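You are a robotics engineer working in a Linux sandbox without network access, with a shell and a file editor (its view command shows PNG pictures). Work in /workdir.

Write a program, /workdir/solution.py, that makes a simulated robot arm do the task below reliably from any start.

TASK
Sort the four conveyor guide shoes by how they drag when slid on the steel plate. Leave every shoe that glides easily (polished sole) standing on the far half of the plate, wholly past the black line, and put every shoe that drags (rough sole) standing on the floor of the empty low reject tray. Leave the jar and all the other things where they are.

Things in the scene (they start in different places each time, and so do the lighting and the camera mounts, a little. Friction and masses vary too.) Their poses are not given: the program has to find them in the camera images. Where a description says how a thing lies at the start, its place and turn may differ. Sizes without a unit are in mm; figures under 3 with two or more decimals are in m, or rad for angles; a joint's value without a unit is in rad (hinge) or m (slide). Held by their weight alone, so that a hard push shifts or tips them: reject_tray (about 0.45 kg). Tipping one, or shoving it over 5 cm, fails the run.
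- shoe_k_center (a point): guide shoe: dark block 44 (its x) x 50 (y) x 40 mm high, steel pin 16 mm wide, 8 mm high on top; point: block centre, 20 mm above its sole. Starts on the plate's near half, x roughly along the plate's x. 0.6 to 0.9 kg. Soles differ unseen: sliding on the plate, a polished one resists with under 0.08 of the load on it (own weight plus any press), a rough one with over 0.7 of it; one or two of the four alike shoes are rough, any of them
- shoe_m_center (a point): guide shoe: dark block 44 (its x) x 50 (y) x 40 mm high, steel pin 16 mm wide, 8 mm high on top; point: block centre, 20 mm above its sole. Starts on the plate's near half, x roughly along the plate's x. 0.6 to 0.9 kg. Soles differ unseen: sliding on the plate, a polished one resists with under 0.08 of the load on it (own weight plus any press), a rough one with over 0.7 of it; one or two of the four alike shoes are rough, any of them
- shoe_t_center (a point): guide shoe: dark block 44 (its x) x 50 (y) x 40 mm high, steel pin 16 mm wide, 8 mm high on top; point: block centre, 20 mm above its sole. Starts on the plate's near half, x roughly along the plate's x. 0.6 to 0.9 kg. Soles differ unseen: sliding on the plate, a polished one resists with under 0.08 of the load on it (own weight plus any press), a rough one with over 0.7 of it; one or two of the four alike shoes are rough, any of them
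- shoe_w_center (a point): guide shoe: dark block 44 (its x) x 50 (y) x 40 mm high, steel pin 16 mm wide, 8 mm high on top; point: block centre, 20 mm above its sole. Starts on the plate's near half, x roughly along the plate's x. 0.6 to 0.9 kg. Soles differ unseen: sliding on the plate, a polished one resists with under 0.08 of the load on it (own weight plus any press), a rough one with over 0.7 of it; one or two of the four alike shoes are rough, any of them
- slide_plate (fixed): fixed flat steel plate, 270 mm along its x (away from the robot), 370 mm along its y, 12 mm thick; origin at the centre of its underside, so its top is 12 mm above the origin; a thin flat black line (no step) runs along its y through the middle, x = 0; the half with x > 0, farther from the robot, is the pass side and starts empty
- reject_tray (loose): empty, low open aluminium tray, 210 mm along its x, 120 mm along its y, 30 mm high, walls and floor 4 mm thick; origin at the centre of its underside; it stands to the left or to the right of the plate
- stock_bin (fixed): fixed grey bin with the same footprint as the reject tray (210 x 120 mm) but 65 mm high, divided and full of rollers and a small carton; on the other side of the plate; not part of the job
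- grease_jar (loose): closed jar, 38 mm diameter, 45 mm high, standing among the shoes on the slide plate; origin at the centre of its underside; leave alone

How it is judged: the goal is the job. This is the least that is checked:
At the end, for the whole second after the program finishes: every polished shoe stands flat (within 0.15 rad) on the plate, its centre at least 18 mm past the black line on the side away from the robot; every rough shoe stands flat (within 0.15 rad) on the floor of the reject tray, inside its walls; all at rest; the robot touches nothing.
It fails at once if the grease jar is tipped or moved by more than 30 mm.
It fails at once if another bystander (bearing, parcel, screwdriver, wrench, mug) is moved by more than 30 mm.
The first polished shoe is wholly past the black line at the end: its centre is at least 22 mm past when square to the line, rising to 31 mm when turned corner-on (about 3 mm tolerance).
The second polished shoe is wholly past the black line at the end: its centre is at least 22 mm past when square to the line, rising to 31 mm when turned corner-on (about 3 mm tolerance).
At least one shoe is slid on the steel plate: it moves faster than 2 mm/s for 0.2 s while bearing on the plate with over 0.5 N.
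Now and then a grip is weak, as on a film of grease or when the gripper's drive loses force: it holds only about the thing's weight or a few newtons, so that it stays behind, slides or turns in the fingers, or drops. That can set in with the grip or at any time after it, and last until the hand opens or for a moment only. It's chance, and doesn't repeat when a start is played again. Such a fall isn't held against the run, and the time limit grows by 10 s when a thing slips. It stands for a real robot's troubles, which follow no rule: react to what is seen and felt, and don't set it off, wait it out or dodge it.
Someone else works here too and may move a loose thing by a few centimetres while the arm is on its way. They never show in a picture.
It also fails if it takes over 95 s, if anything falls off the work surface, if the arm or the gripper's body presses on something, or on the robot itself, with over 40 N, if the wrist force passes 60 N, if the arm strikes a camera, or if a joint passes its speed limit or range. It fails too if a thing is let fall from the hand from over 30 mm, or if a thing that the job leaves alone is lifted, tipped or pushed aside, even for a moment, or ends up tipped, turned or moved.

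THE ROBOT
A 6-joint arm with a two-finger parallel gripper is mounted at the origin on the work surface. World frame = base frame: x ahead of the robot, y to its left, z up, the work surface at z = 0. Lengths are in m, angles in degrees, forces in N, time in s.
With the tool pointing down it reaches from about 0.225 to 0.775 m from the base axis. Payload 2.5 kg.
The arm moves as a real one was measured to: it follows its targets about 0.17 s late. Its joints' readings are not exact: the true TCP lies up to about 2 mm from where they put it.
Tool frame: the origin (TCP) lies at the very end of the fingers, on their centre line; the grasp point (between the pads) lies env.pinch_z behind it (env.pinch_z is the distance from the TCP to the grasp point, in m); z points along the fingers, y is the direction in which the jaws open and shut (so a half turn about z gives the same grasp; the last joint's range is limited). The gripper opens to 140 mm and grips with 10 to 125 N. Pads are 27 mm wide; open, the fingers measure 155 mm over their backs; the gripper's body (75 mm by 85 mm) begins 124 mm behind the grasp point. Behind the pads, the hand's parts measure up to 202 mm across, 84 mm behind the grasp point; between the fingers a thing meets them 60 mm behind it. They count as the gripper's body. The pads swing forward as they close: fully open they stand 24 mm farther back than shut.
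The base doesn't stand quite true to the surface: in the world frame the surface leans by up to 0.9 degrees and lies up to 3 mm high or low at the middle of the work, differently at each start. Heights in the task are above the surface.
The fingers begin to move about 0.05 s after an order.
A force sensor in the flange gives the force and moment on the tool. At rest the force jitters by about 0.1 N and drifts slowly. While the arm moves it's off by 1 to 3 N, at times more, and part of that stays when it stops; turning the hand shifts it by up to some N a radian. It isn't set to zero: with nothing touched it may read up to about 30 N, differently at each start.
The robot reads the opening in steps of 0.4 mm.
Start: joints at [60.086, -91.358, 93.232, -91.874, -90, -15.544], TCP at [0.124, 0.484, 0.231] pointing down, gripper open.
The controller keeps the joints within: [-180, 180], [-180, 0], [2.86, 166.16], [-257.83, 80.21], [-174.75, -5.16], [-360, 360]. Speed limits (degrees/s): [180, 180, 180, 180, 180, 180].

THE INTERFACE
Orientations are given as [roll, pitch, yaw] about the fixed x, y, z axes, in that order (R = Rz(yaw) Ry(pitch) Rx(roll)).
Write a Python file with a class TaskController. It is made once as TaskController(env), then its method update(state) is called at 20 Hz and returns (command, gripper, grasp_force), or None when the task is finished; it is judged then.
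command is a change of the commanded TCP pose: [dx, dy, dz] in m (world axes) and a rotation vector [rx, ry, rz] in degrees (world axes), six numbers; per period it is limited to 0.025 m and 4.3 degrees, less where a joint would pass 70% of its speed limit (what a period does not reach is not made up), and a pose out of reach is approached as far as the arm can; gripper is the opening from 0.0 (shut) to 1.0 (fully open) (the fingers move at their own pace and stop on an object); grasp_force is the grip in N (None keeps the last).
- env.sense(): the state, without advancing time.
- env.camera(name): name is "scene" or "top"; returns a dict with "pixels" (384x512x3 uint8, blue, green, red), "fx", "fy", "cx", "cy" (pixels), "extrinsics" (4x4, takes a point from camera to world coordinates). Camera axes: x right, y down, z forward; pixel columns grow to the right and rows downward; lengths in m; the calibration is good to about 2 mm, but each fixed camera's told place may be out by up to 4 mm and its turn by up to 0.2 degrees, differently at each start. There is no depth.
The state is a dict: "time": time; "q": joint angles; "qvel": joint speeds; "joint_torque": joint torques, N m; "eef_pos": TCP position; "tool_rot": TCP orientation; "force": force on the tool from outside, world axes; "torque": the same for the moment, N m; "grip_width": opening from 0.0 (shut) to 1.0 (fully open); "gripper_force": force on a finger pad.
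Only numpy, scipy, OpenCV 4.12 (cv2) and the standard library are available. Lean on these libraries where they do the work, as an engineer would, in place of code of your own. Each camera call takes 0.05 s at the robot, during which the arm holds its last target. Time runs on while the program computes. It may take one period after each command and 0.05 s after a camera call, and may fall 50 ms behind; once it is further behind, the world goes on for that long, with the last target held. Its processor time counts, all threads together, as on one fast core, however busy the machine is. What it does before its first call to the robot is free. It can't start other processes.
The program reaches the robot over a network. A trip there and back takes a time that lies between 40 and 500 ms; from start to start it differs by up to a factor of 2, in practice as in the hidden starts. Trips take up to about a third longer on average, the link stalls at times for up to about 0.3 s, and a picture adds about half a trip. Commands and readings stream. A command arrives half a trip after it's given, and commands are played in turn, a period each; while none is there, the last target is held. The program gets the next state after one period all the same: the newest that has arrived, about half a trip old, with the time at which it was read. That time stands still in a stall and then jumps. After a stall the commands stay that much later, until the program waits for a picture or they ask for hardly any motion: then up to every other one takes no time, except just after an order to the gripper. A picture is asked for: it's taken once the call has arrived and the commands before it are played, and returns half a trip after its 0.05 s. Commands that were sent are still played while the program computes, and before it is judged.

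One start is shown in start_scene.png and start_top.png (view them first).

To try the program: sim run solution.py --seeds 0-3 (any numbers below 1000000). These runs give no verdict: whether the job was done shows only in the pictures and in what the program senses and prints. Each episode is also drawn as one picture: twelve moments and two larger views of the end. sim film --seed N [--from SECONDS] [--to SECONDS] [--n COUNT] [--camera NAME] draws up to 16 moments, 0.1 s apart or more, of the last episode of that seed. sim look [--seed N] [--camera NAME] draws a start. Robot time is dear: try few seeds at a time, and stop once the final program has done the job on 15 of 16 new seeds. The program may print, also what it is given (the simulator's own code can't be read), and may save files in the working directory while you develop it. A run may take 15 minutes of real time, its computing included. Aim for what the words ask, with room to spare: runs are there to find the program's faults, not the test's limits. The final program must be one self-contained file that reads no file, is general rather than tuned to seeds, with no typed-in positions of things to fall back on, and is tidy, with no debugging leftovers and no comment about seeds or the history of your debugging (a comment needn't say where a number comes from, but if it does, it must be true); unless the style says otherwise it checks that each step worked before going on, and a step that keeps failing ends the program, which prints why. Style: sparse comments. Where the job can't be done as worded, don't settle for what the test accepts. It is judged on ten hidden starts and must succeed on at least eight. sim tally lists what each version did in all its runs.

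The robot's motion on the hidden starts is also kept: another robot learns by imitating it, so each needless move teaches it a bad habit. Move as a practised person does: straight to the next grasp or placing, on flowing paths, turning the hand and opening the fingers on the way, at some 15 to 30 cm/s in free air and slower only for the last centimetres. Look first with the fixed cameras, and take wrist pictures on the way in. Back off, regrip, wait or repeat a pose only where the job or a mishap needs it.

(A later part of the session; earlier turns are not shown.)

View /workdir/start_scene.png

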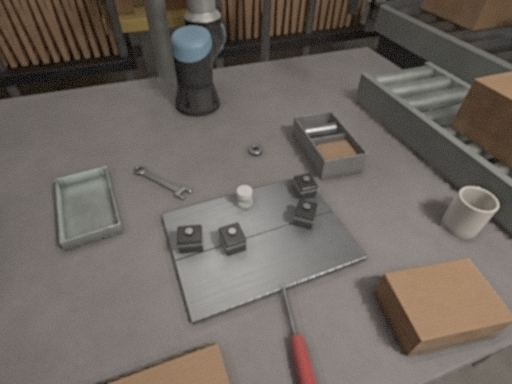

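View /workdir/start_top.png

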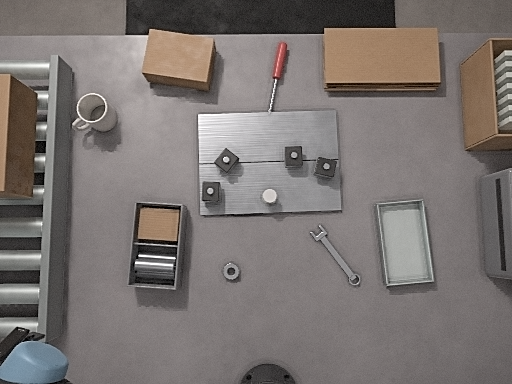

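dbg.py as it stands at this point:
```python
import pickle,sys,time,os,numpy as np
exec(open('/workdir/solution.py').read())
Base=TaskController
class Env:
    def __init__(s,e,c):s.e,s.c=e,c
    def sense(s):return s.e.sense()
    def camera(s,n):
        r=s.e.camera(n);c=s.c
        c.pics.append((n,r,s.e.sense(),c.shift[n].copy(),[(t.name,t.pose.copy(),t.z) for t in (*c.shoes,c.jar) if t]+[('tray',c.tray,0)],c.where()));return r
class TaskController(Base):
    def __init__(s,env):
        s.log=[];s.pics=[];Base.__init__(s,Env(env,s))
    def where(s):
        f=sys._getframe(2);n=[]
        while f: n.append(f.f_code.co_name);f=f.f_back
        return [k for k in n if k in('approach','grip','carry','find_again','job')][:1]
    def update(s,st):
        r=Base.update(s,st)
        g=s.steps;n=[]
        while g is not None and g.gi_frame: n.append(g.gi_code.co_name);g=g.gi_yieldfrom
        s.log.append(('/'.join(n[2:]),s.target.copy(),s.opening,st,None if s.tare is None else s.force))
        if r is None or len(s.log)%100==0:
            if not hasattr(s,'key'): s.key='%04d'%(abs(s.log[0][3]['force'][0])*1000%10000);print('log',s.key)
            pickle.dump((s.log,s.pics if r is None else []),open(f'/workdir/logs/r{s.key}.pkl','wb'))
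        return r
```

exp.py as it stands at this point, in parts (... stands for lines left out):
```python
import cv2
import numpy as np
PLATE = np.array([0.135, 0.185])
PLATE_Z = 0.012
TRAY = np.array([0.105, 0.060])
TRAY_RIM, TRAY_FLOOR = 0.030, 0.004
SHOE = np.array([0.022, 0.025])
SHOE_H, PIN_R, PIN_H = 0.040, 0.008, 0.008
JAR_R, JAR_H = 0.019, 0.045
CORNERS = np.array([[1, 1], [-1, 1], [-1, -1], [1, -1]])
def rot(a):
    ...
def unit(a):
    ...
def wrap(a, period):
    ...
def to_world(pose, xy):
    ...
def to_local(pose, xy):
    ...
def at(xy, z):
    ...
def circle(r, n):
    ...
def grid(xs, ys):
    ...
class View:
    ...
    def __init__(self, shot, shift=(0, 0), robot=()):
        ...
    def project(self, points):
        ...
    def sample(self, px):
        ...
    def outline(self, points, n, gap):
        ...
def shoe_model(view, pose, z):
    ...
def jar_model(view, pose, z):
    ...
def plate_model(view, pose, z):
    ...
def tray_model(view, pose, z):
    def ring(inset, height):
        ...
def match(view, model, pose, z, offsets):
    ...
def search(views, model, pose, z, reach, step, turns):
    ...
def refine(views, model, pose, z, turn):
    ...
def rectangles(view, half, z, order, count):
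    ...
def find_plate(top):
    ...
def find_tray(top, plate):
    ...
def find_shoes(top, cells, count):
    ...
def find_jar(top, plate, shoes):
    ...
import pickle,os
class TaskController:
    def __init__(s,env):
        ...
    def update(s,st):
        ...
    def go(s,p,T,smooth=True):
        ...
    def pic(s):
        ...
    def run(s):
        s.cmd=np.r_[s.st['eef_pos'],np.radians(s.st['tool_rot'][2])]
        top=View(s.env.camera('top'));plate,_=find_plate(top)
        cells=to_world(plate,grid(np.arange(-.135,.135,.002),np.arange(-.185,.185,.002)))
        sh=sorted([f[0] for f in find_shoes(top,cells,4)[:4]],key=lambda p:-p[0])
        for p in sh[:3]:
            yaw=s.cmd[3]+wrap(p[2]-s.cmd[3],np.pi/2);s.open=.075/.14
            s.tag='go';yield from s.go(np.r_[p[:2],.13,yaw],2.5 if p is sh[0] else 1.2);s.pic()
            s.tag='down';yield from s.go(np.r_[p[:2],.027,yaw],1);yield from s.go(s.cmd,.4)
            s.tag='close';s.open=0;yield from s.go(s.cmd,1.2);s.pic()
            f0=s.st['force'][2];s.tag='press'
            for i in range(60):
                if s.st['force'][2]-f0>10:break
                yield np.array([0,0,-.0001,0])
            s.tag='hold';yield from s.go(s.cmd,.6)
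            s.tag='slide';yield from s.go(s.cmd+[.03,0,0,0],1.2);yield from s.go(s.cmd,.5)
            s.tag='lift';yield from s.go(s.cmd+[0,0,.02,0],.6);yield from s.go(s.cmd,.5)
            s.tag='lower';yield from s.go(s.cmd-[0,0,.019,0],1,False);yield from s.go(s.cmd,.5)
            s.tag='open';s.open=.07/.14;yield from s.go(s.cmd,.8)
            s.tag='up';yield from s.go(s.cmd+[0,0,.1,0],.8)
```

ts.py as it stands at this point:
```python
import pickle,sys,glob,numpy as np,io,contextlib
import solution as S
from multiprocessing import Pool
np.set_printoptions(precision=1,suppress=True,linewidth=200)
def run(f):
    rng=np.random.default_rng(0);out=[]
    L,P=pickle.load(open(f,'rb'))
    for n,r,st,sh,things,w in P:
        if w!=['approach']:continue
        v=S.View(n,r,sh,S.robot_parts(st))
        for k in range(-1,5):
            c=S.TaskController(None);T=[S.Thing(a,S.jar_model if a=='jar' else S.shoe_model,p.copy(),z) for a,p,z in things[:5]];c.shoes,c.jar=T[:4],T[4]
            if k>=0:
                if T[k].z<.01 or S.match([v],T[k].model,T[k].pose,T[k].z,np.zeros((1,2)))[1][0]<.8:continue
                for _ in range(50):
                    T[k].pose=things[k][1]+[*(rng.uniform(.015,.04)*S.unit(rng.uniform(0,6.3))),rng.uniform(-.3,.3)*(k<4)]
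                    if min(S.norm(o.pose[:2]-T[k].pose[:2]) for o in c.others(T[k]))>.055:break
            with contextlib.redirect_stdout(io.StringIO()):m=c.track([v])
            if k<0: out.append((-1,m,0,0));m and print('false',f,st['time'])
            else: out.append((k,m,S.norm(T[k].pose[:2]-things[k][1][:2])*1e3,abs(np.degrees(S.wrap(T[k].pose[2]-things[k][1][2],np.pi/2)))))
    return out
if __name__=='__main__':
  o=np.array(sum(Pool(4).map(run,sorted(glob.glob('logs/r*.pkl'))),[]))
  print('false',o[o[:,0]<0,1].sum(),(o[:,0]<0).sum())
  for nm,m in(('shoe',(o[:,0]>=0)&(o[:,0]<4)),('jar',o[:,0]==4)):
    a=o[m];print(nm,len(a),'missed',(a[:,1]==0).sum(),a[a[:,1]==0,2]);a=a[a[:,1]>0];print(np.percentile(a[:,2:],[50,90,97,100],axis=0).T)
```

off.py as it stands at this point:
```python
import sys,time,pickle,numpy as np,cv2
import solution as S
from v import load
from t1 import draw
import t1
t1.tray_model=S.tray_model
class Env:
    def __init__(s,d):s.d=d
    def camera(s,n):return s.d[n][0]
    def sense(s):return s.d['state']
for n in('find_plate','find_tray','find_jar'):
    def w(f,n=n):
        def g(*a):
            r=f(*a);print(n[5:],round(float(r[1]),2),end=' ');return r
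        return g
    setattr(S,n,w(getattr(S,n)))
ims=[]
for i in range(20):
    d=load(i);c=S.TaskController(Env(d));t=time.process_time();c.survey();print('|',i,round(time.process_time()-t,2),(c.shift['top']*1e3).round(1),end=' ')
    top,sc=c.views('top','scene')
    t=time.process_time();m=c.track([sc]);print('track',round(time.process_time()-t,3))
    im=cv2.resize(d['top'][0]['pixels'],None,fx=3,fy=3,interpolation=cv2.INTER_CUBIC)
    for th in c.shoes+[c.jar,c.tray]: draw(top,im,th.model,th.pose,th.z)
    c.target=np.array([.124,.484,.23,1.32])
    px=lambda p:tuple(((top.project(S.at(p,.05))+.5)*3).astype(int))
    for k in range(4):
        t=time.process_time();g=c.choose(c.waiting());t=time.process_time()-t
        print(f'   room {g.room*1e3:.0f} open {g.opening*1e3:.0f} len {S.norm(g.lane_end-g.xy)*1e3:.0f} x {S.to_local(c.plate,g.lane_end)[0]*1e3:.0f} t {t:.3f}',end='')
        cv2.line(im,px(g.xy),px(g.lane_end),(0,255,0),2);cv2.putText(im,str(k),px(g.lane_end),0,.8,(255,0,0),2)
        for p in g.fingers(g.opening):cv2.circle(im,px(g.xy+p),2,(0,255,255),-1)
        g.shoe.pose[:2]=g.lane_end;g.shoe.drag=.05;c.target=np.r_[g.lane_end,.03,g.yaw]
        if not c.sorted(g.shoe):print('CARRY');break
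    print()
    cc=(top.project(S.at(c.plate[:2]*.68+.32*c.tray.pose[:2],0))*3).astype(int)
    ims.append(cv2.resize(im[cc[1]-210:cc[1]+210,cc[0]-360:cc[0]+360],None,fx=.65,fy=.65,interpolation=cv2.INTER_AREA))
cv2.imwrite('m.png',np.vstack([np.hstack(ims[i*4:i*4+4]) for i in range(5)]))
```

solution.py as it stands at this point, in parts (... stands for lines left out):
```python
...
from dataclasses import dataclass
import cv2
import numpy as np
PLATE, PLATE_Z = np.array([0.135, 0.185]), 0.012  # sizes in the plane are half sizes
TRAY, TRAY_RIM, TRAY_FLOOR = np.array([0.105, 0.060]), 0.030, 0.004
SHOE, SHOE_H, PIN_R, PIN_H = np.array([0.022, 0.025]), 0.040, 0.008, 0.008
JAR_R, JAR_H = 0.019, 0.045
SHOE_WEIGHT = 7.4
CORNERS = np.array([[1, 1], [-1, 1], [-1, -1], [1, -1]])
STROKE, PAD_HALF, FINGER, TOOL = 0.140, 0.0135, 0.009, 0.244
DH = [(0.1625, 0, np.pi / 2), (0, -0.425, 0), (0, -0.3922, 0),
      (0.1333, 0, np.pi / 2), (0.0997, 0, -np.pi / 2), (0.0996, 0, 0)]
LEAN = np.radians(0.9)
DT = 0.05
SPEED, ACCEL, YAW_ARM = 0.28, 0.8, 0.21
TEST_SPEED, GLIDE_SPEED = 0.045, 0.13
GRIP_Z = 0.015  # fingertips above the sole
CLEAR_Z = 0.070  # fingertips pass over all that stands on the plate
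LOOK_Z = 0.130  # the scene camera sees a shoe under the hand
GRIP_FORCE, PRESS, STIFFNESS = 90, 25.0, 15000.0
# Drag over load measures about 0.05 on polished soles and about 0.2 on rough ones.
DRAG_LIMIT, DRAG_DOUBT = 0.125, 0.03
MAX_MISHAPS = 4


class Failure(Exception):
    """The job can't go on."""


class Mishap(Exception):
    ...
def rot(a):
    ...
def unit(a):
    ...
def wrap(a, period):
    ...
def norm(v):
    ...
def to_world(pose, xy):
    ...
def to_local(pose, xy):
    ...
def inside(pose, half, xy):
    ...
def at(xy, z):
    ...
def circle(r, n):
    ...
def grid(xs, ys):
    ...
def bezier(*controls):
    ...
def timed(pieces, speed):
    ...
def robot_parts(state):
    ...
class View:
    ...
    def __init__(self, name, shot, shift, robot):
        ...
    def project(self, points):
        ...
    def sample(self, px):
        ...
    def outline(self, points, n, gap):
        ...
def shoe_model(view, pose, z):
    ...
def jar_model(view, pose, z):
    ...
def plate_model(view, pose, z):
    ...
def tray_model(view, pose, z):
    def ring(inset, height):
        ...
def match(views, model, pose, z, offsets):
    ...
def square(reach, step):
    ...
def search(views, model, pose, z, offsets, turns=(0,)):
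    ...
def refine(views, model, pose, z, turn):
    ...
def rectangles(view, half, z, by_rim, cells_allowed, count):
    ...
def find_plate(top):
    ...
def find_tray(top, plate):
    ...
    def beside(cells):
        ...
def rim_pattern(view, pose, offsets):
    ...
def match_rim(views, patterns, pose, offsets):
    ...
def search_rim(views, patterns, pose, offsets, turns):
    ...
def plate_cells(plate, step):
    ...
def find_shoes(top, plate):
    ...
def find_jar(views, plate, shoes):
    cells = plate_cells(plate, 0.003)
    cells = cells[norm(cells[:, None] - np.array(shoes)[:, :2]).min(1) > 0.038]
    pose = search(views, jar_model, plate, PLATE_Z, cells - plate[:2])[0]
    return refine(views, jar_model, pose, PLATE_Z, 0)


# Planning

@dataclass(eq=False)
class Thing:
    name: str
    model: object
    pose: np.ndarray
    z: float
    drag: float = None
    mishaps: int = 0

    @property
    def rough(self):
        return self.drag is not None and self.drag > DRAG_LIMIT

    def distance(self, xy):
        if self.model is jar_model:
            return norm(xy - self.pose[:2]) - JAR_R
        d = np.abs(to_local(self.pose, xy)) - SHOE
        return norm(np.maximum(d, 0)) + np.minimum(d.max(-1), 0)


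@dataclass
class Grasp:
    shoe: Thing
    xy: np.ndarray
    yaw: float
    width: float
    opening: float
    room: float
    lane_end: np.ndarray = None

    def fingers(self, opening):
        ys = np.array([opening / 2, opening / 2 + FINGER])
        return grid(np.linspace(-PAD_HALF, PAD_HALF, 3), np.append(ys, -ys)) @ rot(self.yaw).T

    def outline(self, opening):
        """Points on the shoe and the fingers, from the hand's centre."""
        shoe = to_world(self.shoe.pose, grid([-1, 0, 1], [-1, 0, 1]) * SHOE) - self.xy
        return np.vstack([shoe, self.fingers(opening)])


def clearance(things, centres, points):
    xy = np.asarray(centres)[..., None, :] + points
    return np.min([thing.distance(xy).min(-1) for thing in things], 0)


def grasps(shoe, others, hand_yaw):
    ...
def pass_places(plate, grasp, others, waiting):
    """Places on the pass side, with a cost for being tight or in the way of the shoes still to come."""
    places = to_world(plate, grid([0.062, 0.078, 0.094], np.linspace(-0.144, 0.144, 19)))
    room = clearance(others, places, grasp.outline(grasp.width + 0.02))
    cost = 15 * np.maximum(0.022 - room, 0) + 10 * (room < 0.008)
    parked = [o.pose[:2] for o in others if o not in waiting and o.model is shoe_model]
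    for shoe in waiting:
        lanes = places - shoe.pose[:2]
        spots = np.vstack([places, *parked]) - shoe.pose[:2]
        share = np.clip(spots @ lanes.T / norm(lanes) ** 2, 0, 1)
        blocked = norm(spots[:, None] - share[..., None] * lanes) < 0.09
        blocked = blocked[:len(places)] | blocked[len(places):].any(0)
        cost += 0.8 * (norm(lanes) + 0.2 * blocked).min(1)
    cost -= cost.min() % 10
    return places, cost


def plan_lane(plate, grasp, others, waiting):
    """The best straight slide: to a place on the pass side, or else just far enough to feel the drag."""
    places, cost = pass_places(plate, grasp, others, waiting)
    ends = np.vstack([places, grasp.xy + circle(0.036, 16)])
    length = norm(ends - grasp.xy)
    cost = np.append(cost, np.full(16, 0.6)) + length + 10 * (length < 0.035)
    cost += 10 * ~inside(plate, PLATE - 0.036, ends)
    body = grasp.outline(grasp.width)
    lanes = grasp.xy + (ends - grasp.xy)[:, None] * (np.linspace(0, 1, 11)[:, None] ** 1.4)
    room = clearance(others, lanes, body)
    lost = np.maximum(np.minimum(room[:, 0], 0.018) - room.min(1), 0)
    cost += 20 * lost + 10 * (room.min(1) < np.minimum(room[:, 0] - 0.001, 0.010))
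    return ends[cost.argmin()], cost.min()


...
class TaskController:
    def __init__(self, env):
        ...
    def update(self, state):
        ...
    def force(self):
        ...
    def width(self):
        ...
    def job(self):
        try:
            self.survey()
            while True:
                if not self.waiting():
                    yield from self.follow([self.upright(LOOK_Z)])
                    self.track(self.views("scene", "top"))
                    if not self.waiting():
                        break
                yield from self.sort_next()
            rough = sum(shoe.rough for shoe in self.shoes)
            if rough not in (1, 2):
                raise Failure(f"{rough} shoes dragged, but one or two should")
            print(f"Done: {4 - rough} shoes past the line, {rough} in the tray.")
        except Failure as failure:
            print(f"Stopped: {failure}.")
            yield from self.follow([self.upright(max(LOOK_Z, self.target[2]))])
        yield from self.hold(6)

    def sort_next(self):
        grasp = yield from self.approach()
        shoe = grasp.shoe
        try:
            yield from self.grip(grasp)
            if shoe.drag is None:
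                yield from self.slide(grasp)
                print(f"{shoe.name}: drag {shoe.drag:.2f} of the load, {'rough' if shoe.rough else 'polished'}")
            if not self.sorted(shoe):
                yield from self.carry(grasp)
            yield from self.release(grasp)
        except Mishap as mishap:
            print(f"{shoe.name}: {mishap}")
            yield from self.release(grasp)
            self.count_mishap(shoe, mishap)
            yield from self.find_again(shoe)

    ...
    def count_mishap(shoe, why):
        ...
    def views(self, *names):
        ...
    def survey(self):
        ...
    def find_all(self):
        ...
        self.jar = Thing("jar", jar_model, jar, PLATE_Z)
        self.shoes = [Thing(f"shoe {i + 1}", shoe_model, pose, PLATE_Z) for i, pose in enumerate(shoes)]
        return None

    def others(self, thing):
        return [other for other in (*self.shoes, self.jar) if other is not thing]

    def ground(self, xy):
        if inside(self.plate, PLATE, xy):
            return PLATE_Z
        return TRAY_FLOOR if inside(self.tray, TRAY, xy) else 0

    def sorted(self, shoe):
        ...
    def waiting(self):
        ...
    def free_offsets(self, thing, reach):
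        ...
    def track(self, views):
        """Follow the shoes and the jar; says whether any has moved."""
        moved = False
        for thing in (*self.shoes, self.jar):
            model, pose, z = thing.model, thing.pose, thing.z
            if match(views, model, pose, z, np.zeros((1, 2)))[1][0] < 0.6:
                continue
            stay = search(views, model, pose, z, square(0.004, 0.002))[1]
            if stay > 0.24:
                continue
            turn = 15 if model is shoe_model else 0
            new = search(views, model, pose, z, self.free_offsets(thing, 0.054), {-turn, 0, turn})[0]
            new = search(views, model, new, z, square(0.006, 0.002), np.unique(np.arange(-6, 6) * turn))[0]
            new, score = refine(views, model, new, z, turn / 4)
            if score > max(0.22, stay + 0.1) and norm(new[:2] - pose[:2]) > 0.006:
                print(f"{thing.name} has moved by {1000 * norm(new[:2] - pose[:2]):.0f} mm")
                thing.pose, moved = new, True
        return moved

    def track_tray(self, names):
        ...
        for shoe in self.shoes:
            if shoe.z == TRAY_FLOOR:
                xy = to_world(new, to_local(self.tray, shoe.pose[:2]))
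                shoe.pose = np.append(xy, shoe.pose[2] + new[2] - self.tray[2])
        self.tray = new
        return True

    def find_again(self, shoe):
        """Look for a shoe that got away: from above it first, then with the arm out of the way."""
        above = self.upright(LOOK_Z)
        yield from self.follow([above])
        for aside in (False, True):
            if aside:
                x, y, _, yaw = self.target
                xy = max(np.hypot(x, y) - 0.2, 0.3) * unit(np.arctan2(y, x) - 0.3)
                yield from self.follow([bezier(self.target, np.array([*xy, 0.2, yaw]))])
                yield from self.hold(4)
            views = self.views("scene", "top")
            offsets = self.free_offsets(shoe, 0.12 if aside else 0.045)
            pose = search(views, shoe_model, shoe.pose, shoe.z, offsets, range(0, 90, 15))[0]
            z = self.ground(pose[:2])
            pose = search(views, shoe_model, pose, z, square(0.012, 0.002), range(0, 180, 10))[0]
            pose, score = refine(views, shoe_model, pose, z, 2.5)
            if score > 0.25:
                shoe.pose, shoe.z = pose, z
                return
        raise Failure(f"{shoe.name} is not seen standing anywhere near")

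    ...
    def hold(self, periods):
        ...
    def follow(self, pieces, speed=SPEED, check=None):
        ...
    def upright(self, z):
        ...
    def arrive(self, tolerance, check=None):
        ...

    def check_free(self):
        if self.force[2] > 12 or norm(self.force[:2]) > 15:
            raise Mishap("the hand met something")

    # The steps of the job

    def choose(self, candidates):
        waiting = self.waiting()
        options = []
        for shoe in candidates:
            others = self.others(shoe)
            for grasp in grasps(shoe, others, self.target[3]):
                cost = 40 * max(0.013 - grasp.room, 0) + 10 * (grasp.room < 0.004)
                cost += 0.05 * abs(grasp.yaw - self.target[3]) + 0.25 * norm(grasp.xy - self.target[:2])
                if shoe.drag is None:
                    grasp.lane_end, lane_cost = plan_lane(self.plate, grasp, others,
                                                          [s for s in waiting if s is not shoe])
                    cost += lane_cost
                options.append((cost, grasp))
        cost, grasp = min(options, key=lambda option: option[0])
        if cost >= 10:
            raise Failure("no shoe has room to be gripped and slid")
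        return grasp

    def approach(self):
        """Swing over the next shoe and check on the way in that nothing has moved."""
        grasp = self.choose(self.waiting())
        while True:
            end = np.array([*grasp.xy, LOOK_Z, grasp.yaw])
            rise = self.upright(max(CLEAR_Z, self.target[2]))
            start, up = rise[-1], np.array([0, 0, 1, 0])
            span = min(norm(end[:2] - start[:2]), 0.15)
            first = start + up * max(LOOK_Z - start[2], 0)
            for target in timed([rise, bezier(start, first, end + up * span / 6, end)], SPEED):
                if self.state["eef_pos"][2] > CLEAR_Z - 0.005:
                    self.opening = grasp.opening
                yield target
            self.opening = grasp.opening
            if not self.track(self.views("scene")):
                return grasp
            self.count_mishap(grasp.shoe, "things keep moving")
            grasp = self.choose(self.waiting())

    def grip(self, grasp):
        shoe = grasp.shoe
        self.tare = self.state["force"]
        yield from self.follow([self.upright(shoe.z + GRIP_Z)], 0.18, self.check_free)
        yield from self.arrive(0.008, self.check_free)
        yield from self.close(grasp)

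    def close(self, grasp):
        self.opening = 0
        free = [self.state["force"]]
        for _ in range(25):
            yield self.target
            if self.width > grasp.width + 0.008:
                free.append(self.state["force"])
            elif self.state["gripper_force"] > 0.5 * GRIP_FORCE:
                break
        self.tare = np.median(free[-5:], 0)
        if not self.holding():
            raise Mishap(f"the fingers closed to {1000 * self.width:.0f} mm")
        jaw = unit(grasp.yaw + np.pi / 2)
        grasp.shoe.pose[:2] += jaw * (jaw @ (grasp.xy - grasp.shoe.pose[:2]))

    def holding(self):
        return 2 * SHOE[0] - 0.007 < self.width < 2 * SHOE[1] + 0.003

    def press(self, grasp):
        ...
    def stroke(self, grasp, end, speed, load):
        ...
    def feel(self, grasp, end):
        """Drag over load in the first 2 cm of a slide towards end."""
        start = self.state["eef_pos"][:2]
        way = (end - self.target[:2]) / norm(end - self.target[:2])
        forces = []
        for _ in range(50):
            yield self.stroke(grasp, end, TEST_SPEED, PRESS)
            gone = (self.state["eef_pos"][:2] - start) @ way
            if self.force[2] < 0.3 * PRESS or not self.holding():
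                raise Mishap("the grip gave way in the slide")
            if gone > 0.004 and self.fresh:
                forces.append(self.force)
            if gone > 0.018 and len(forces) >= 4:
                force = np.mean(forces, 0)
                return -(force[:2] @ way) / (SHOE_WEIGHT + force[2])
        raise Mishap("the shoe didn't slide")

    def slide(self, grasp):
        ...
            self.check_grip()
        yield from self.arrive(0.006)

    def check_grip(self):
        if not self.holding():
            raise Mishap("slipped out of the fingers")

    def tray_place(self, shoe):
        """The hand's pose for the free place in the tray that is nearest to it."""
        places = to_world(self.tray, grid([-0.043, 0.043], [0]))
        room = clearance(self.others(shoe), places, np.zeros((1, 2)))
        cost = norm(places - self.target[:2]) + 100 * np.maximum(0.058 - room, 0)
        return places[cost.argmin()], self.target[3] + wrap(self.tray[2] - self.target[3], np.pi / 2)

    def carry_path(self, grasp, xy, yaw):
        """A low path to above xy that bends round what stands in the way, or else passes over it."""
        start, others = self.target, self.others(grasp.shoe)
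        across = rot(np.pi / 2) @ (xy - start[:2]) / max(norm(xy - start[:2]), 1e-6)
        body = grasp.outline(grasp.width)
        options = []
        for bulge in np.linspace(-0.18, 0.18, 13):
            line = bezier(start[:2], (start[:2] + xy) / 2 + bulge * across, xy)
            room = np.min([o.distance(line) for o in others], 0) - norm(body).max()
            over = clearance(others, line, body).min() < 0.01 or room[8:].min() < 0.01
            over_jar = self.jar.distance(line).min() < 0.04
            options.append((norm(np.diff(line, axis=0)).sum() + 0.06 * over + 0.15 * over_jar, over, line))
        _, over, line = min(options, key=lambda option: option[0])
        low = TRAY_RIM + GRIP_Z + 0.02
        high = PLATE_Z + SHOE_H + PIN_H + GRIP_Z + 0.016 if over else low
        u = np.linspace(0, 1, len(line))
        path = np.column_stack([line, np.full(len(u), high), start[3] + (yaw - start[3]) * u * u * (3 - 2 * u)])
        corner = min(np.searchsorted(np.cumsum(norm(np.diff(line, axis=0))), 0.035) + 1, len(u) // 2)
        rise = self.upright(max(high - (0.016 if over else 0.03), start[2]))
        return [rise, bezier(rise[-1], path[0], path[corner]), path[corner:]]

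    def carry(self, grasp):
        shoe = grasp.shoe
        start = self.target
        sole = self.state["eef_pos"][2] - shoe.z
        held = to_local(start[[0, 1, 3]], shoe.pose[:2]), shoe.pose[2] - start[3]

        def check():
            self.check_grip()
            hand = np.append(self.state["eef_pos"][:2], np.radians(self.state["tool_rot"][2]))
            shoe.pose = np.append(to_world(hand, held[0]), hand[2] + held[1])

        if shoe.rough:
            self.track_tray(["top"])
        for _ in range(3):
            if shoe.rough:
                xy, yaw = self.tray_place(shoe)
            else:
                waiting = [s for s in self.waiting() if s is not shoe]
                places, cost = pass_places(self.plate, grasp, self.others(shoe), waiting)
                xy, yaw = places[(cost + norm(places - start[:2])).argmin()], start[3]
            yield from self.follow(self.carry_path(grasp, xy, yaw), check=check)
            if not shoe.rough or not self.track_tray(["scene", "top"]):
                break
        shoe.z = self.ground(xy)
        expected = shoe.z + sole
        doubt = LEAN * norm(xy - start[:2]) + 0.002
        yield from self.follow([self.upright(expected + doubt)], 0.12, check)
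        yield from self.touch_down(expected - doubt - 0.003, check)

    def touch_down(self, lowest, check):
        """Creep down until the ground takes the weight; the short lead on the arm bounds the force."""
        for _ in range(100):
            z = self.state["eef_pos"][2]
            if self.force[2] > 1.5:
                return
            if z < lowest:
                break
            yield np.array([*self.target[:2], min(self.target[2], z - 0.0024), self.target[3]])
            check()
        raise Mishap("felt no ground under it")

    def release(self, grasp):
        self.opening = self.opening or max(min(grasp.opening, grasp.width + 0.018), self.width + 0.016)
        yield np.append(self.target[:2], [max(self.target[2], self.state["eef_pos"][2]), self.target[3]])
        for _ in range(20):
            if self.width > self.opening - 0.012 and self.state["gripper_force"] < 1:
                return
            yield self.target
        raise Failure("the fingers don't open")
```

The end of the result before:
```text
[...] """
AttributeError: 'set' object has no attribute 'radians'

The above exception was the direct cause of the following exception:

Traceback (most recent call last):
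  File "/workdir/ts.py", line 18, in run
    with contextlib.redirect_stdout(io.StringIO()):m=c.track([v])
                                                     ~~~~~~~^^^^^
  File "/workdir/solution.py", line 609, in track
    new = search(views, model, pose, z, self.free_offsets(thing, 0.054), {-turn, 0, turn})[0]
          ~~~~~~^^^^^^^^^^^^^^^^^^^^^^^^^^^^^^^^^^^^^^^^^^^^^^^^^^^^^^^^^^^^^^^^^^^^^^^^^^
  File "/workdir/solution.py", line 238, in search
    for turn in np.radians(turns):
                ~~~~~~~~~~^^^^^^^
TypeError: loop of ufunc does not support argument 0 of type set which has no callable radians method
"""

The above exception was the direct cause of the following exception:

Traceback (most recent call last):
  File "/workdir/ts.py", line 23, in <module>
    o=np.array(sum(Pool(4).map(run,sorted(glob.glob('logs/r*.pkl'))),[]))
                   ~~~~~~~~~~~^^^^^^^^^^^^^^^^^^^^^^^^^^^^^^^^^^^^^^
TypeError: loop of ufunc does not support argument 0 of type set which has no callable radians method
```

```bash
cd /workdir; sed -i 's/{-turn, 0, turn})\[0\]/np.unique([-turn, 0, turn]))[0]/' solution.py; OMP_NUM_THREADS=1 python ts.py
for g in 1.5 2.0; do sed -i "s/48, [0-9.]*)$/48, $g)/" solution.py; echo gap $g; OMP_NUM_THREADS=1 python ts.py; done;  sed -i "s/48, [0-9.]*)$/48, 1.1)/" solution.py; grep -n "48, 1" solution.py
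```

```text
false logs/r8815.pkl 15.975
false 1.0 42
shoe 132 missed 2 [39.5 27.1]
[[ 1.3  2.8  4.   5.5]
 [ 3.4  7.4  9.3 11.4]]
jar 32 missed 2 [39.5 36.4]
[[ 1.9  3.  55.3 55.4]
 [ 0.   0.   0.   0. ]]
gap 1.5
false 1.0 42
shoe 132 missed 2 [39.5 27.1]
[[1.3 2.8 3.9 5.5]
 [2.4 5.5 6.8 9.2]]
jar 32 missed 2 [39.5 36.4]
[[ 1.9  3.  55.3 55.4]
 [ 0.   0.   0.   0. ]]
gap 2.0
false logs/r8815.pkl 15.975
false 1.0 42
shoe 133 missed 2 [27.1 27.1]
[[ 1.2  2.8  3.7  5. ]
 [ 2.   5.   7.2 10.8]]
jar 32 missed 2 [39.5 36.4]
[[ 1.9  3.  55.3 55.4]
 [ 0.   0.   0.   0. ]]
185:    body = view.outline(np.vstack([at(base, z), at(base, top)]), 48, 1.1)
```

```bash
cd /workdir; sed -i "s/48, 1.1)$/48, 1.5)/" solution.py; python - <<'E'
s=open('exp.py').read()
i=s.index("        for p in sh[:3]:")
s=s[:i]+'''        def rep(t,n=2):
            print(t,(np.mean([l[3]['force'] for l in s.log[-n:]],0)-s.f0).round(1),round(s.st['grip_width']*140,1),round(s.st['gripper_force'],1),round(1e3*(s.st['eef_pos'][2]-s.cmd[2]),2))
        p=sh[0]
        yaw=s.cmd[3]+wrap(p[2]+np.pi/2*(abs(wrap(p[2],np.pi))<.78)-s.cmd[3],np.pi);s.open=.07/.14;s.F=90
        yield from s.go(np.r_[p[:2],.11,yaw],2.5)
        for z in (.045,.036,.027):
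            s.open=.06/.14;yield from s.go(s.cmd,.2);yield from s.go(np.r_[p[:2],z,yaw],.8 if z>.04 else .3);yield from s.go(s.cmd,.4);s.f0=s.st['force']
            s.open=0;yield from s.go(s.cmd,.6);rep(f'z {z}')
        w=s.st['grip_width']
        for d in (.5,1,1.5,2,2.5,3):
            s.open=w+d/140;yield from s.go(s.cmd,.4);rep(f'relax {d}')
        s.open=.06/.14;yield from s.go(s.cmd,.4);s.F=25;s.open=0;yield from s.go(s.cmd,.6);rep('25')
        for k in range(7):
            if (s.st['force']-s.f0)[2]>40:break
            yield from s.go(s.cmd-[0,0,.0007,0],.05);yield from s.go(s.cmd,.4);rep('press')
        s.open=.07/.14;yield from s.go(s.cmd,.3)
'''
open('exp2.py','w').write(s)
E
sim run exp2.py --seeds 3-4
```

```text
seed 3: ran (15.13 s, 0.16 s of it while the program computed)
  peaks (forces smoothed over 0.04 s; joint_speed as a share of its limit): {'wrist_N': 43.48, 'joint_speed': 0.54}; upsets: ['reject_tray was moved 25 mm at 2.8 s']
  printed:
    z 0.045 [-1.8  1.1 12.5] 37.8 89.6 1.01
    z 0.036 [-1.2  0.8  8.4] 39.3 89.6 0.68
    z 0.027 [-0.8  0.4  6.9] 40.1 89.9 0.59
    relax 0.5 [ 0.2 -0.   5.2] 41.3 66.5 0.44
    relax 1 [ 0.7 -0.2  3. ] 41.6 56.7 0.38
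    relax 1.5 [ 1.  -0.4  2. ] 42.0 46.9 0.31
    relax 2 [ 1.1 -0.4  1.1] 42.4 37.2 0.25
    relax 2.5 [ 1.2 -0.3  0.4] 42.8 27.4 0.18
    relax 3 [ 1.  -0.2 -0.2] 43.2 18.1 0.12
    25 [-0.1  0.7  1.6] 42.8 26.8 0.18
    press [-4.1  2.1 10.6] 42.8 27.7 0.77
    press [-5.4  2.9 18.7] 42.8 28.4 1.37
    press [-7.   3.5 26.9] 42.8 29.1 1.97
    press [-8.8  4.3 34.9] 42.8 29.8 2.57
    press [-9.8  4.5 41.2] 42.8 30.5 3.12
seed 4: ran (16.0 s, 0.15 s of it while the program computed)
  peaks (forces smoothed over 0.04 s; joint_speed as a share of its limit): {'wrist_N': 14.83, 'joint_speed': 0.25}
  printed:
    z 0.045 [0.5 0.3 6.2] 38.6 90.4 0.51
    z 0.036 [0.2 0.4 4.6] 39.7 90.5 0.43
    z 0.027 [ 0.  -0.2  1.3] 42.0 58.4 0.18
    relax 0.5 [0.1 0.2 0.4] 42.8 32.5 0.06
    relax 1 [ 0.2  0.4 -0.4] 43.2 21.5 0.0
    relax 1.5 [-0.   0.1 -1.1] 43.5 10.4 -0.07
    relax 2 [-0.2  0.3 -1.4] 43.9 1.9 -0.1
    relax 2.5 [-0.1  0.1 -0.4] 44.7 0.0 0.0
    relax 3 [-0.1 -0.1 -0.6] 45.1 0.0 0.0
    25 [ 0.1 -0.1  0.1] 43.2 27.5 0.02
    press [-0.9  0.3  7.4] 43.2 28.1 0.64
    press [-1.2  0.2 13.3] 43.2 28.5 1.15
    press [-0.6  0.5 14.3] 43.2 29.0 1.22
    press [-0.8  0.1 14.6] 43.2 29.4 1.26
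    press [-0.5  0.5 15.1] 43.2 29.5 1.19
    press [0.3 0.1 3.3] 43.2 30.7 0.37
    press [0.6 0.3 3.4] 43.2 31.3 0.37
seed 3 drawn, picture: /workdir/pics/film_37_3.png
seed 4 drawn, picture: /workdir/pics/film_37_4.png
2 run
```

```bash
cd /workdir; python - <<'E'
import glob,pickle,numpy as np
for f in sorted(glob.glob('logs/r*.pkl')):
    L,P=pickle.load(open(f,'rb'));p=None;o=[]
    for i,(t,c,op,s,F) in enumerate(L):
        if t=='carry/follow' and p=='slide/feel':
            j=i
            while L[j][0].startswith('carry'):j+=1
            w=[round(l[3]['grip_width']*140,1) for l in L[i:j]]
            o.append(f"{w[0]}->{sorted(set(w[12:]))} peak {max(l[4][2] for l in L[j-3:j+6]):.0f} hang {np.median([l[4][2] for l in L[i+30:j-5]]):.1f} creep {sum(l[0]=='carry/touch_down' for l in L[i:j])*.05:.1f}")
        p=t
    print(f[6:10],*o,sep=' | ')
E
python - <<'E'
s=open('/workdir/solution.py').read()
def R(a,b):
    global s
    assert s.count(a)==1,a
    s=s.replace(a,b)
def B(a,b,new):
    global s
    i=s.index(a);j=s.index(b,i) if b else len(s)
    s=s[:i]+new+s[j:]
R("    drag: float = None\n","    fit: float = 1.0  # how well the last picture that showed its place bore the pose out\n    drag: float = None\n")
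R("""        d = np.abs(to_local(self.pose, xy)) - SHOE
        return norm(np.maximum(d, 0)) + np.minimum(d.max(-1), 0)
""","""        d = np.abs(to_local(self.pose, xy)) - (SHOE if self.model is shoe_model else TRAY - 0.002)
        d = norm(np.maximum(d, 0)) + np.minimum(d.max(-1), 0)
        return d if self.model is shoe_model else np.abs(d) - 0.002
""")
R("""                    self.track(self.views("scene", "top"))
""","""                    self.track(self.views("top", "scene"))
                    for shoe in self.shoes:
                        if shoe.fit < LEAST_FIT:
                            yield from self.find_again(shoe)
""")
R("        yield from self.hold(6)\n","")
R("MAX_MISHAPS = 4","LEAST_FIT = 0.17\nMAX_MISHAPS = 4")
R("""    def ground(self, xy):""","""    def obstacles(self, shoe):
        return [*self.others(shoe), Thing("tray", tray_model, self.tray, 0)]

    def ground(self, xy):""")
R("""            others = self.others(shoe)
            for grasp""","""            others = self.obstacles(shoe)
            for grasp""")
B("            stay = search(views, model, pose, z, square(0.004","    def find_again",'''            thing.fit = search(views, model, pose, z, square(0.004, 0.002))[1]
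            if thing.fit > 0.26:
                continue
            turn, least = (15, 0.24) if model is shoe_model else (0, 0.33)
            new = search(views, model, pose, z, self.free_offsets(thing, 0.054), np.unique([-turn, 0, turn]))[0]
            new = search(views, model, new, z, square(0.006, 0.002), np.unique(np.arange(-6, 6) * turn))[0]
            new, score = refine(views, model, new, z, turn / 4)
            if score > max(least, thing.fit + 0.1) and norm(new[:2] - pose[:2]) > 0.006:
                print(f"{thing.name} has moved by {1000 * norm(new[:2] - pose[:2]):.0f} mm")
                thing.pose, thing.fit, moved = new, score, True
        return moved

    def tray_in(self, views):
        return np.ravel(match_rim(views, self.rim, self.tray, np.zeros((1, 2))))

    def track_tray(self, views):
        """Follow the tray and what stands in it; says whether it has moved."""
        stay, seen = self.tray_in(views)
        if seen < 0.35 or stay > 0.85:
            return False
        new = search_rim(views, self.rim, self.tray, square(0.051, 0.003), range(-12, 13, 3))[0]
        new, score = search_rim(views, self.rim, new, square(0.003, 0.001), range(-2, 3))
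        shift = norm(to_world(new, CORNERS * TRAY) - to_world(self.tray, CORNERS * TRAY)).max()
        if score < max(0.45, stay + 0.1) or shift < 0.006:
            return False
        print(f"tray has moved by {1000 * norm(new[:2] - self.tray[:2]):.0f} mm")
        for shoe in self.shoes:
            if shoe.z == TRAY_FLOOR:
                xy = to_world(new, to_local(self.tray, shoe.pose[:2]))
                shoe.pose = np.append(xy, shoe.pose[2] + new[2] - self.tray[2])
        self.tray = new
        return True

    def tray_views(self):
        views = self.views("scene")
        return views if self.tray_in(views)[1] > 0.6 else views + self.views("top")

''')
R("""        above = self.upright(LOOK_Z)
        yield from self.follow([above])
""","""        yield from self.follow([self.upright(max(LOOK_Z, self.target[2]))])
""")
R("""            views = self.views("scene", "top")
            offsets = self.free_offsets(shoe, 0.12 if aside else 0.045)""","""            views = self.views("top", "scene")
            self.track_tray(views)
            offsets = self.free_offsets(shoe, 0.12 if aside else 0.075)""")
R("""            if score > 0.25:
                shoe.pose, shoe.z = pose, z""","""            if score > 0.33:
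                shoe.pose, shoe.z, shoe.fit = pose, z, score""")
B("    def approach(self):","    def grip(self",'''    def approach(self):
        """Swing over the next shoe and check on the way in that nothing has moved."""
        while True:
            grasp = self.choose()
            end = np.array([*grasp.xy, LOOK_Z, grasp.yaw])
            rise = self.upright(max(CLEAR_Z, self.target[2]))
            start, up = rise[-1], np.array([0, 0, 1, 0])
            arch = up * min(norm(end[:2] - start[:2]), 0.15) / 6
            for target in timed([rise, bezier(start, start + up * max(LOOK_Z - start[2], 0), end + arch, end)], SPEED):
                if self.state["eef_pos"][2] > CLEAR_Z - 0.005:
                    self.opening = grasp.opening
                yield target
            self.opening = grasp.opening
            views = self.views("scene")
            self.track_tray(views)
            moved = self.track(views)
            if grasp.shoe.fit < LEAST_FIT:
                yield from self.find_again(grasp.shoe)
            elif not moved:
                return grasp
            self.count_mishap(grasp.shoe, "things keep moving")

''')
R("def choose(self, candidates):","def choose(self):")
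R("for shoe in candidates:","for shoe in waiting:")
B("        self.opening = 0\n","        self.tare = np.median",'''        self.opening = 0
        free, squeezed = [self.state["force"]], 0
        for _ in range(25):
            yield self.target
            if self.width > grasp.width + 0.008:
                free.append(self.state["force"])
            squeezed += self.state["gripper_force"] > 0.5
            if self.state["gripper_force"] > 0.8 * GRIP_FORCE or squeezed > 6:
                break
''')
R("2 * SHOE[0] - 0.007 <","2 * SHOE[0] - 0.01 <")
R("< 0.3 * PRESS or","< 0.35 * PRESS or")
B("    def tray_place","    def carry_path",'''    def tray_place(self, grasp):
        """A place and hand yaw in the tray, towards one end so that there is room for a second shoe."""
        along = np.linspace(-0.072, 0.072, 37)
        places = to_world(self.tray, grid(along, [0]))
        options = []
        for quarter in (0, 1):
            yaw = self.target[3] + wrap(self.tray[2] + quarter * np.pi / 2 - self.target[3], np.pi)
            body = grasp.outline(grasp.width + 0.016, self.target[3]) @ rot(yaw - self.target[3]).T
            room = clearance(self.obstacles(grasp.shoe), places, body)
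            cost = 20 * np.maximum(0.016 - room, 0) + 10 * np.maximum(0.044 - np.abs(along), 0)
            cost += norm(places - self.target[:2]) + 0.1 * abs(yaw - self.target[3])
            options.append((cost.min(), places[cost.argmin()], yaw))
        return min(options, key=lambda option: option[0])[1:]

''')
s=s.replace("grasp.outline(grasp.width + 0.016, self.target[3]) @ rot(yaw - self.target[3]).T","grasp.outline(grasp.width + 0.016) @ rot(yaw - grasp.yaw).T")
# the outline is fixed at planning time, so it stays valid while the shoe travels
B("    def outline(self, opening):","def clearance",'''    def outline(self, opening):
        """Points on the shoe and the fingers, from the hand's centre, as they lie at the grasp."""
        return np.vstack([self.block, self.fingers(opening)])


''')
R("""    lane_end: np.ndarray = None

""","""    lane_end: np.ndarray = None

    def __post_init__(self):
        self.block = to_world(self.shoe.pose, grid([-1, 0, 1], [-1, 0, 1]) * SHOE) - self.xy

""")
R("""        body = grasp.outline(grasp.width)
        options = []""","""        body = grasp.outline(grasp.width) @ rot(start[3] - grasp.yaw).T
        options = []""")
R("min() < 0.01 or room[8:].min() < 0.01","min() < 0.015 or room[8:].min() < 0.012")
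R("GRIP_Z + 0.02\n","GRIP_Z + 0.026\n")
R("GRIP_Z + 0.016 if over","GRIP_Z + 0.022 if over")
B("    def carry(self","    def release",'''    def carry(self, grasp):
        shoe, start, width = grasp.shoe, self.target, self.width
        above_sole = self.state["eef_pos"][2] - shoe.z
        offset, turn = to_local(start[[0, 1, 3]], shoe.pose[:2]), shoe.pose[2] - start[3]

        def check():
            self.check_grip()
            hand = np.append(self.state["eef_pos"][:2], np.radians(self.state["tool_rot"][2]))
            shoe.pose = np.append(to_world(hand, offset), hand[2] + turn)

        for _ in range(3):
            xy, yaw = self.tray_place(grasp) if shoe.rough else self.pass_place(grasp)
            yield from self.follow(self.carry_path(grasp, xy, yaw), check=check)
            if not shoe.rough or not self.track_tray(self.tray_views()):
                break
        hanging = self.force[2]
        shoe.z = self.ground(xy)
        expected = shoe.z + above_sole
        doubt = LEAN * norm(xy - start[:2]) + 0.002
        # The fingers close further on a shoe that has sunk towards their tips.
        sunk = np.clip(SINK_PER_WIDTH * (width - self.width - 0.0002), 0, 0.025)

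        def check_landing():
            check()
            if self.force[2] > hanging + 12:
                raise Mishap("it met something on the way down")

        yield from self.follow([self.upright(expected + doubt + sunk)], 0.12, check_landing)
        yield from self.touch_down(expected - doubt - 0.003, min(hanging + 7, 1.5), check)

    def touch_down(self, lowest, contact, check=None):
        """Creep down until the ground takes the weight; the short lead on the arm bounds the force."""
        for _ in range(200):
            z = self.state["eef_pos"][2]
            if self.force[2] > contact or z < lowest:
                break
            yield np.array([*self.target[:2], min(self.target[2], z - 0.0026), self.target[3]])
            if check:
                check()

    def let_go(self, grasp):
        """Stop, set down whatever still hangs in the fingers, and open them."""
        yield from self.ease()
        yield from self.hold(4)
        if self.opening == 0 and self.width > PIN_R:
            yield from self.touch_down(GRIP_Z - 0.008, -2.0)
        yield from self.release(grasp)

    def ease(self):
        yield np.array([*self.target[:2], max(self.target[2], self.state["eef_pos"][2]), self.target[3]])

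''')
R("""        yield np.append(self.target[:2], [max(self.target[2], self.state["eef_pos"][2]), self.target[3]])
""","""        yield from self.ease()
""")
R("""            yield from self.release(grasp)
            self.count_mishap(shoe, mishap)""","""            yield from self.let_go(grasp)
            self.count_mishap(shoe, mishap)""")
R("""    def carry_path(""","""    def pass_place(self, grasp):
        waiting = [shoe for shoe in self.waiting() if shoe is not grasp.shoe]
        places, cost = pass_places(self.plate, grasp, self.others(grasp.shoe), waiting)
        return places[(cost + norm(places - self.target[:2])).argmin()], grasp.yaw

    def carry_path(""")
R("LEAST_FIT =","SINK_PER_WIDTH = 14\nLEAST_FIT =")
open('/workdir/solution.py','w').write(s)
E
sed -i 's/c.choose(c.waiting())/c.choose()/; s/c.tray.pose/c.tray/g; s/c.shoes+\[c.jar,c.tray\]/c.shoes+[c.jar]/' off.py; OMP_NUM_THREADS=1 python off.py | grep -c plate; OMP_NUM_THREADS=1 python ts.py; sim run dbg.py --seeds 10-15
```

```text
0003 | 46.6->[46.6] peak 13 hang -7.0 creep 0.8 | 40.9->[40.5] peak 15 hang -7.2 creep 1.1
0366 | 46.2->[46.2] peak 17 hang -7.6 creep 0.9 | 46.2->[46.2] peak 19 hang -7.5 creep 1.3
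0662 | 47.0->[47.0] peak 14 hang -8.0 creep 1.2 | 47.0->[47.0] peak 20 hang -6.2 creep 1.4
2503 | 41.3->[41.3] peak 20 hang -6.0 creep 1.3 | 47.4->[47.4] peak 27 hang -8.6 creep 1.1
3847 | 40.1->[40.1] peak 9 hang -6.1 creep 0.6 | 40.5->[40.1] peak 12 hang -6.8 creep 0.5
4748 | 40.5->[39.7, 40.5] peak 5 hang -7.0 creep 0.2 | 46.6->[46.6] peak 15 hang -6.4 creep 0.7
8014 | 47.0->[47.0] peak 14 hang -8.1 creep 1.0 | 40.9->[40.9] peak 20 hang -7.1 creep 1.0
8812 | 40.5->[40.1] peak 19 hang -6.4 creep 1.1 | 40.5->[40.5] peak 15 hang -7.0 creep 1.5
8815 | 40.9->[40.1] peak 8 hang -4.7 creep 0.4 | 49.3->[49.3] peak 12 hang -7.5 creep 1.2
8854 | 47.4->[47.0, 47.4] peak 19 hang -8.0 creep 0.9 | 41.3->[41.3] peak 14 hang -7.6 creep 0.9
20
false logs/r8815.pkl 15.975
false 1.0 42
shoe 132 missed 2 [39.5 27.1]
[[1.3 2.8 3.9 5.5]
 [2.4 5.5 6.8 9.2]]
jar 32 missed 3 [39.5 36.4 25.1]
[[ 2.   3.1 55.3 55.4]
 [ 0.   0.   0.   0. ]]
seed 10: ran (30.77 s, 0.5 s of it while the program computed)
  peaks (forces smoothed over 0.04 s; joint_speed as a share of its limit): {'wrist_N': 33.91, 'joint_speed': 0.34}
  printed:
    log 5729
    shoe 4: drag 0.04 of the load, polished
    shoe 3: drag 0.04 of the load, polished
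    shoe 2: drag 0.19 of the load, rough
    shoe 1: drag 0.18 of the load, rough
    Done: 2 shoes past the line, 2 in the tray.
seed 11: ran (32.12 s, 0.6 s of it while the program computed)
  peaks (forces smoothed over 0.04 s; joint_speed as a share of its limit): {'wrist_N': 42.1, 'joint_speed': 0.32}
  printed:
    log 3254
    shoe 2: drag 0.07 of the load, polished
    shoe 3: drag 0.05 of the load, polished
    shoe 1: drag 0.18 of the load, rough
    shoe 4: drag 0.18 of the load, rough
    Done: 2 shoes past the line, 2 in the tray.
seed 12: ran (29.52 s, 0.48 s of it while the program computed)
  peaks (forces smoothed over 0.04 s; joint_speed as a share of its limit): {'wrist_N': 28.55, 'joint_speed': 0.42}
  printed:
    log 7022
    shoe 4: drag 0.06 of the load, polished
    shoe 1: drag 0.19 of the load, rough
    shoe 3: drag 0.20 of the load, rough
    shoe 2: drag 0.07 of the load, polished
    Done: 2 shoes past the line, 2 in the tray.
seed 13: ran (34.6 s, 0.72 s of it while the program computed)
  peaks (forces smoothed over 0.04 s; joint_speed as a share of its limit): {'wrist_N': 27.08, 'joint_speed': 0.37}; upsets: ['reject_tray was moved 32 mm at 6.9 s']
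  printed:
    shoe 2: drag 0.22 of the load, rough
    log 4330
    tray has moved by 32 mm
    shoe 4: drag 0.06 of the load, polished
    shoe 3: the grip gives way under the press
    shoe 3: drag 0.20 of the load, rough
    shoe 1: drag 0.05 of the load, polished
    Done: 2 shoes past the line, 2 in the tray.
seed 14: ran (36.19 s, 0.64 s of it while the program computed)
  peaks (forces smoothed over 0.04 s; joint_speed as a share of its limit): {'wrist_N': 33.62, 'joint_speed': 0.26}
  printed:
    shoe 2: drag 0.21 of the load, rough
    log 0956
    shoe 1: the grip gave way in the slide
    shoe 1: drag 0.06 of the load, polished
    shoe 3: drag 0.07 of the load, polished
    shoe 4: drag 0.19 of the load, rough
    Done: 2 shoes past the line, 2 in the tray.
seed 15: ran (29.0 s, 0.48 s of it while the program computed)
  peaks (forces smoothed over 0.04 s; joint_speed as a share of its limit): {'wrist_N': 35.46, 'joint_speed': 0.43}
  printed:
    log 3832
    shoe 4: drag 0.05 of the load, polished
    shoe 2: drag 0.06 of the load, polished
    shoe 1: drag 0.19 of the load, rough
    shoe 3: drag 0.19 of the load, rough
    Done: 2 shoes past the line, 2 in the tray.
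seed 10 drawn, picture: /workdir/pics/film_43_10.png
seed 11 drawn, picture: /workdir/pics/film_43_11.png
seed 12 drawn, picture: /workdir/pics/film_43_12.png
seed 13 drawn, picture: /workdir/pics/film_43_13.png
seed 14 drawn, picture: /workdir/pics/film_43_14.png
seed 15 drawn, picture: /workdir/pics/film_43_15.png
6 run
```

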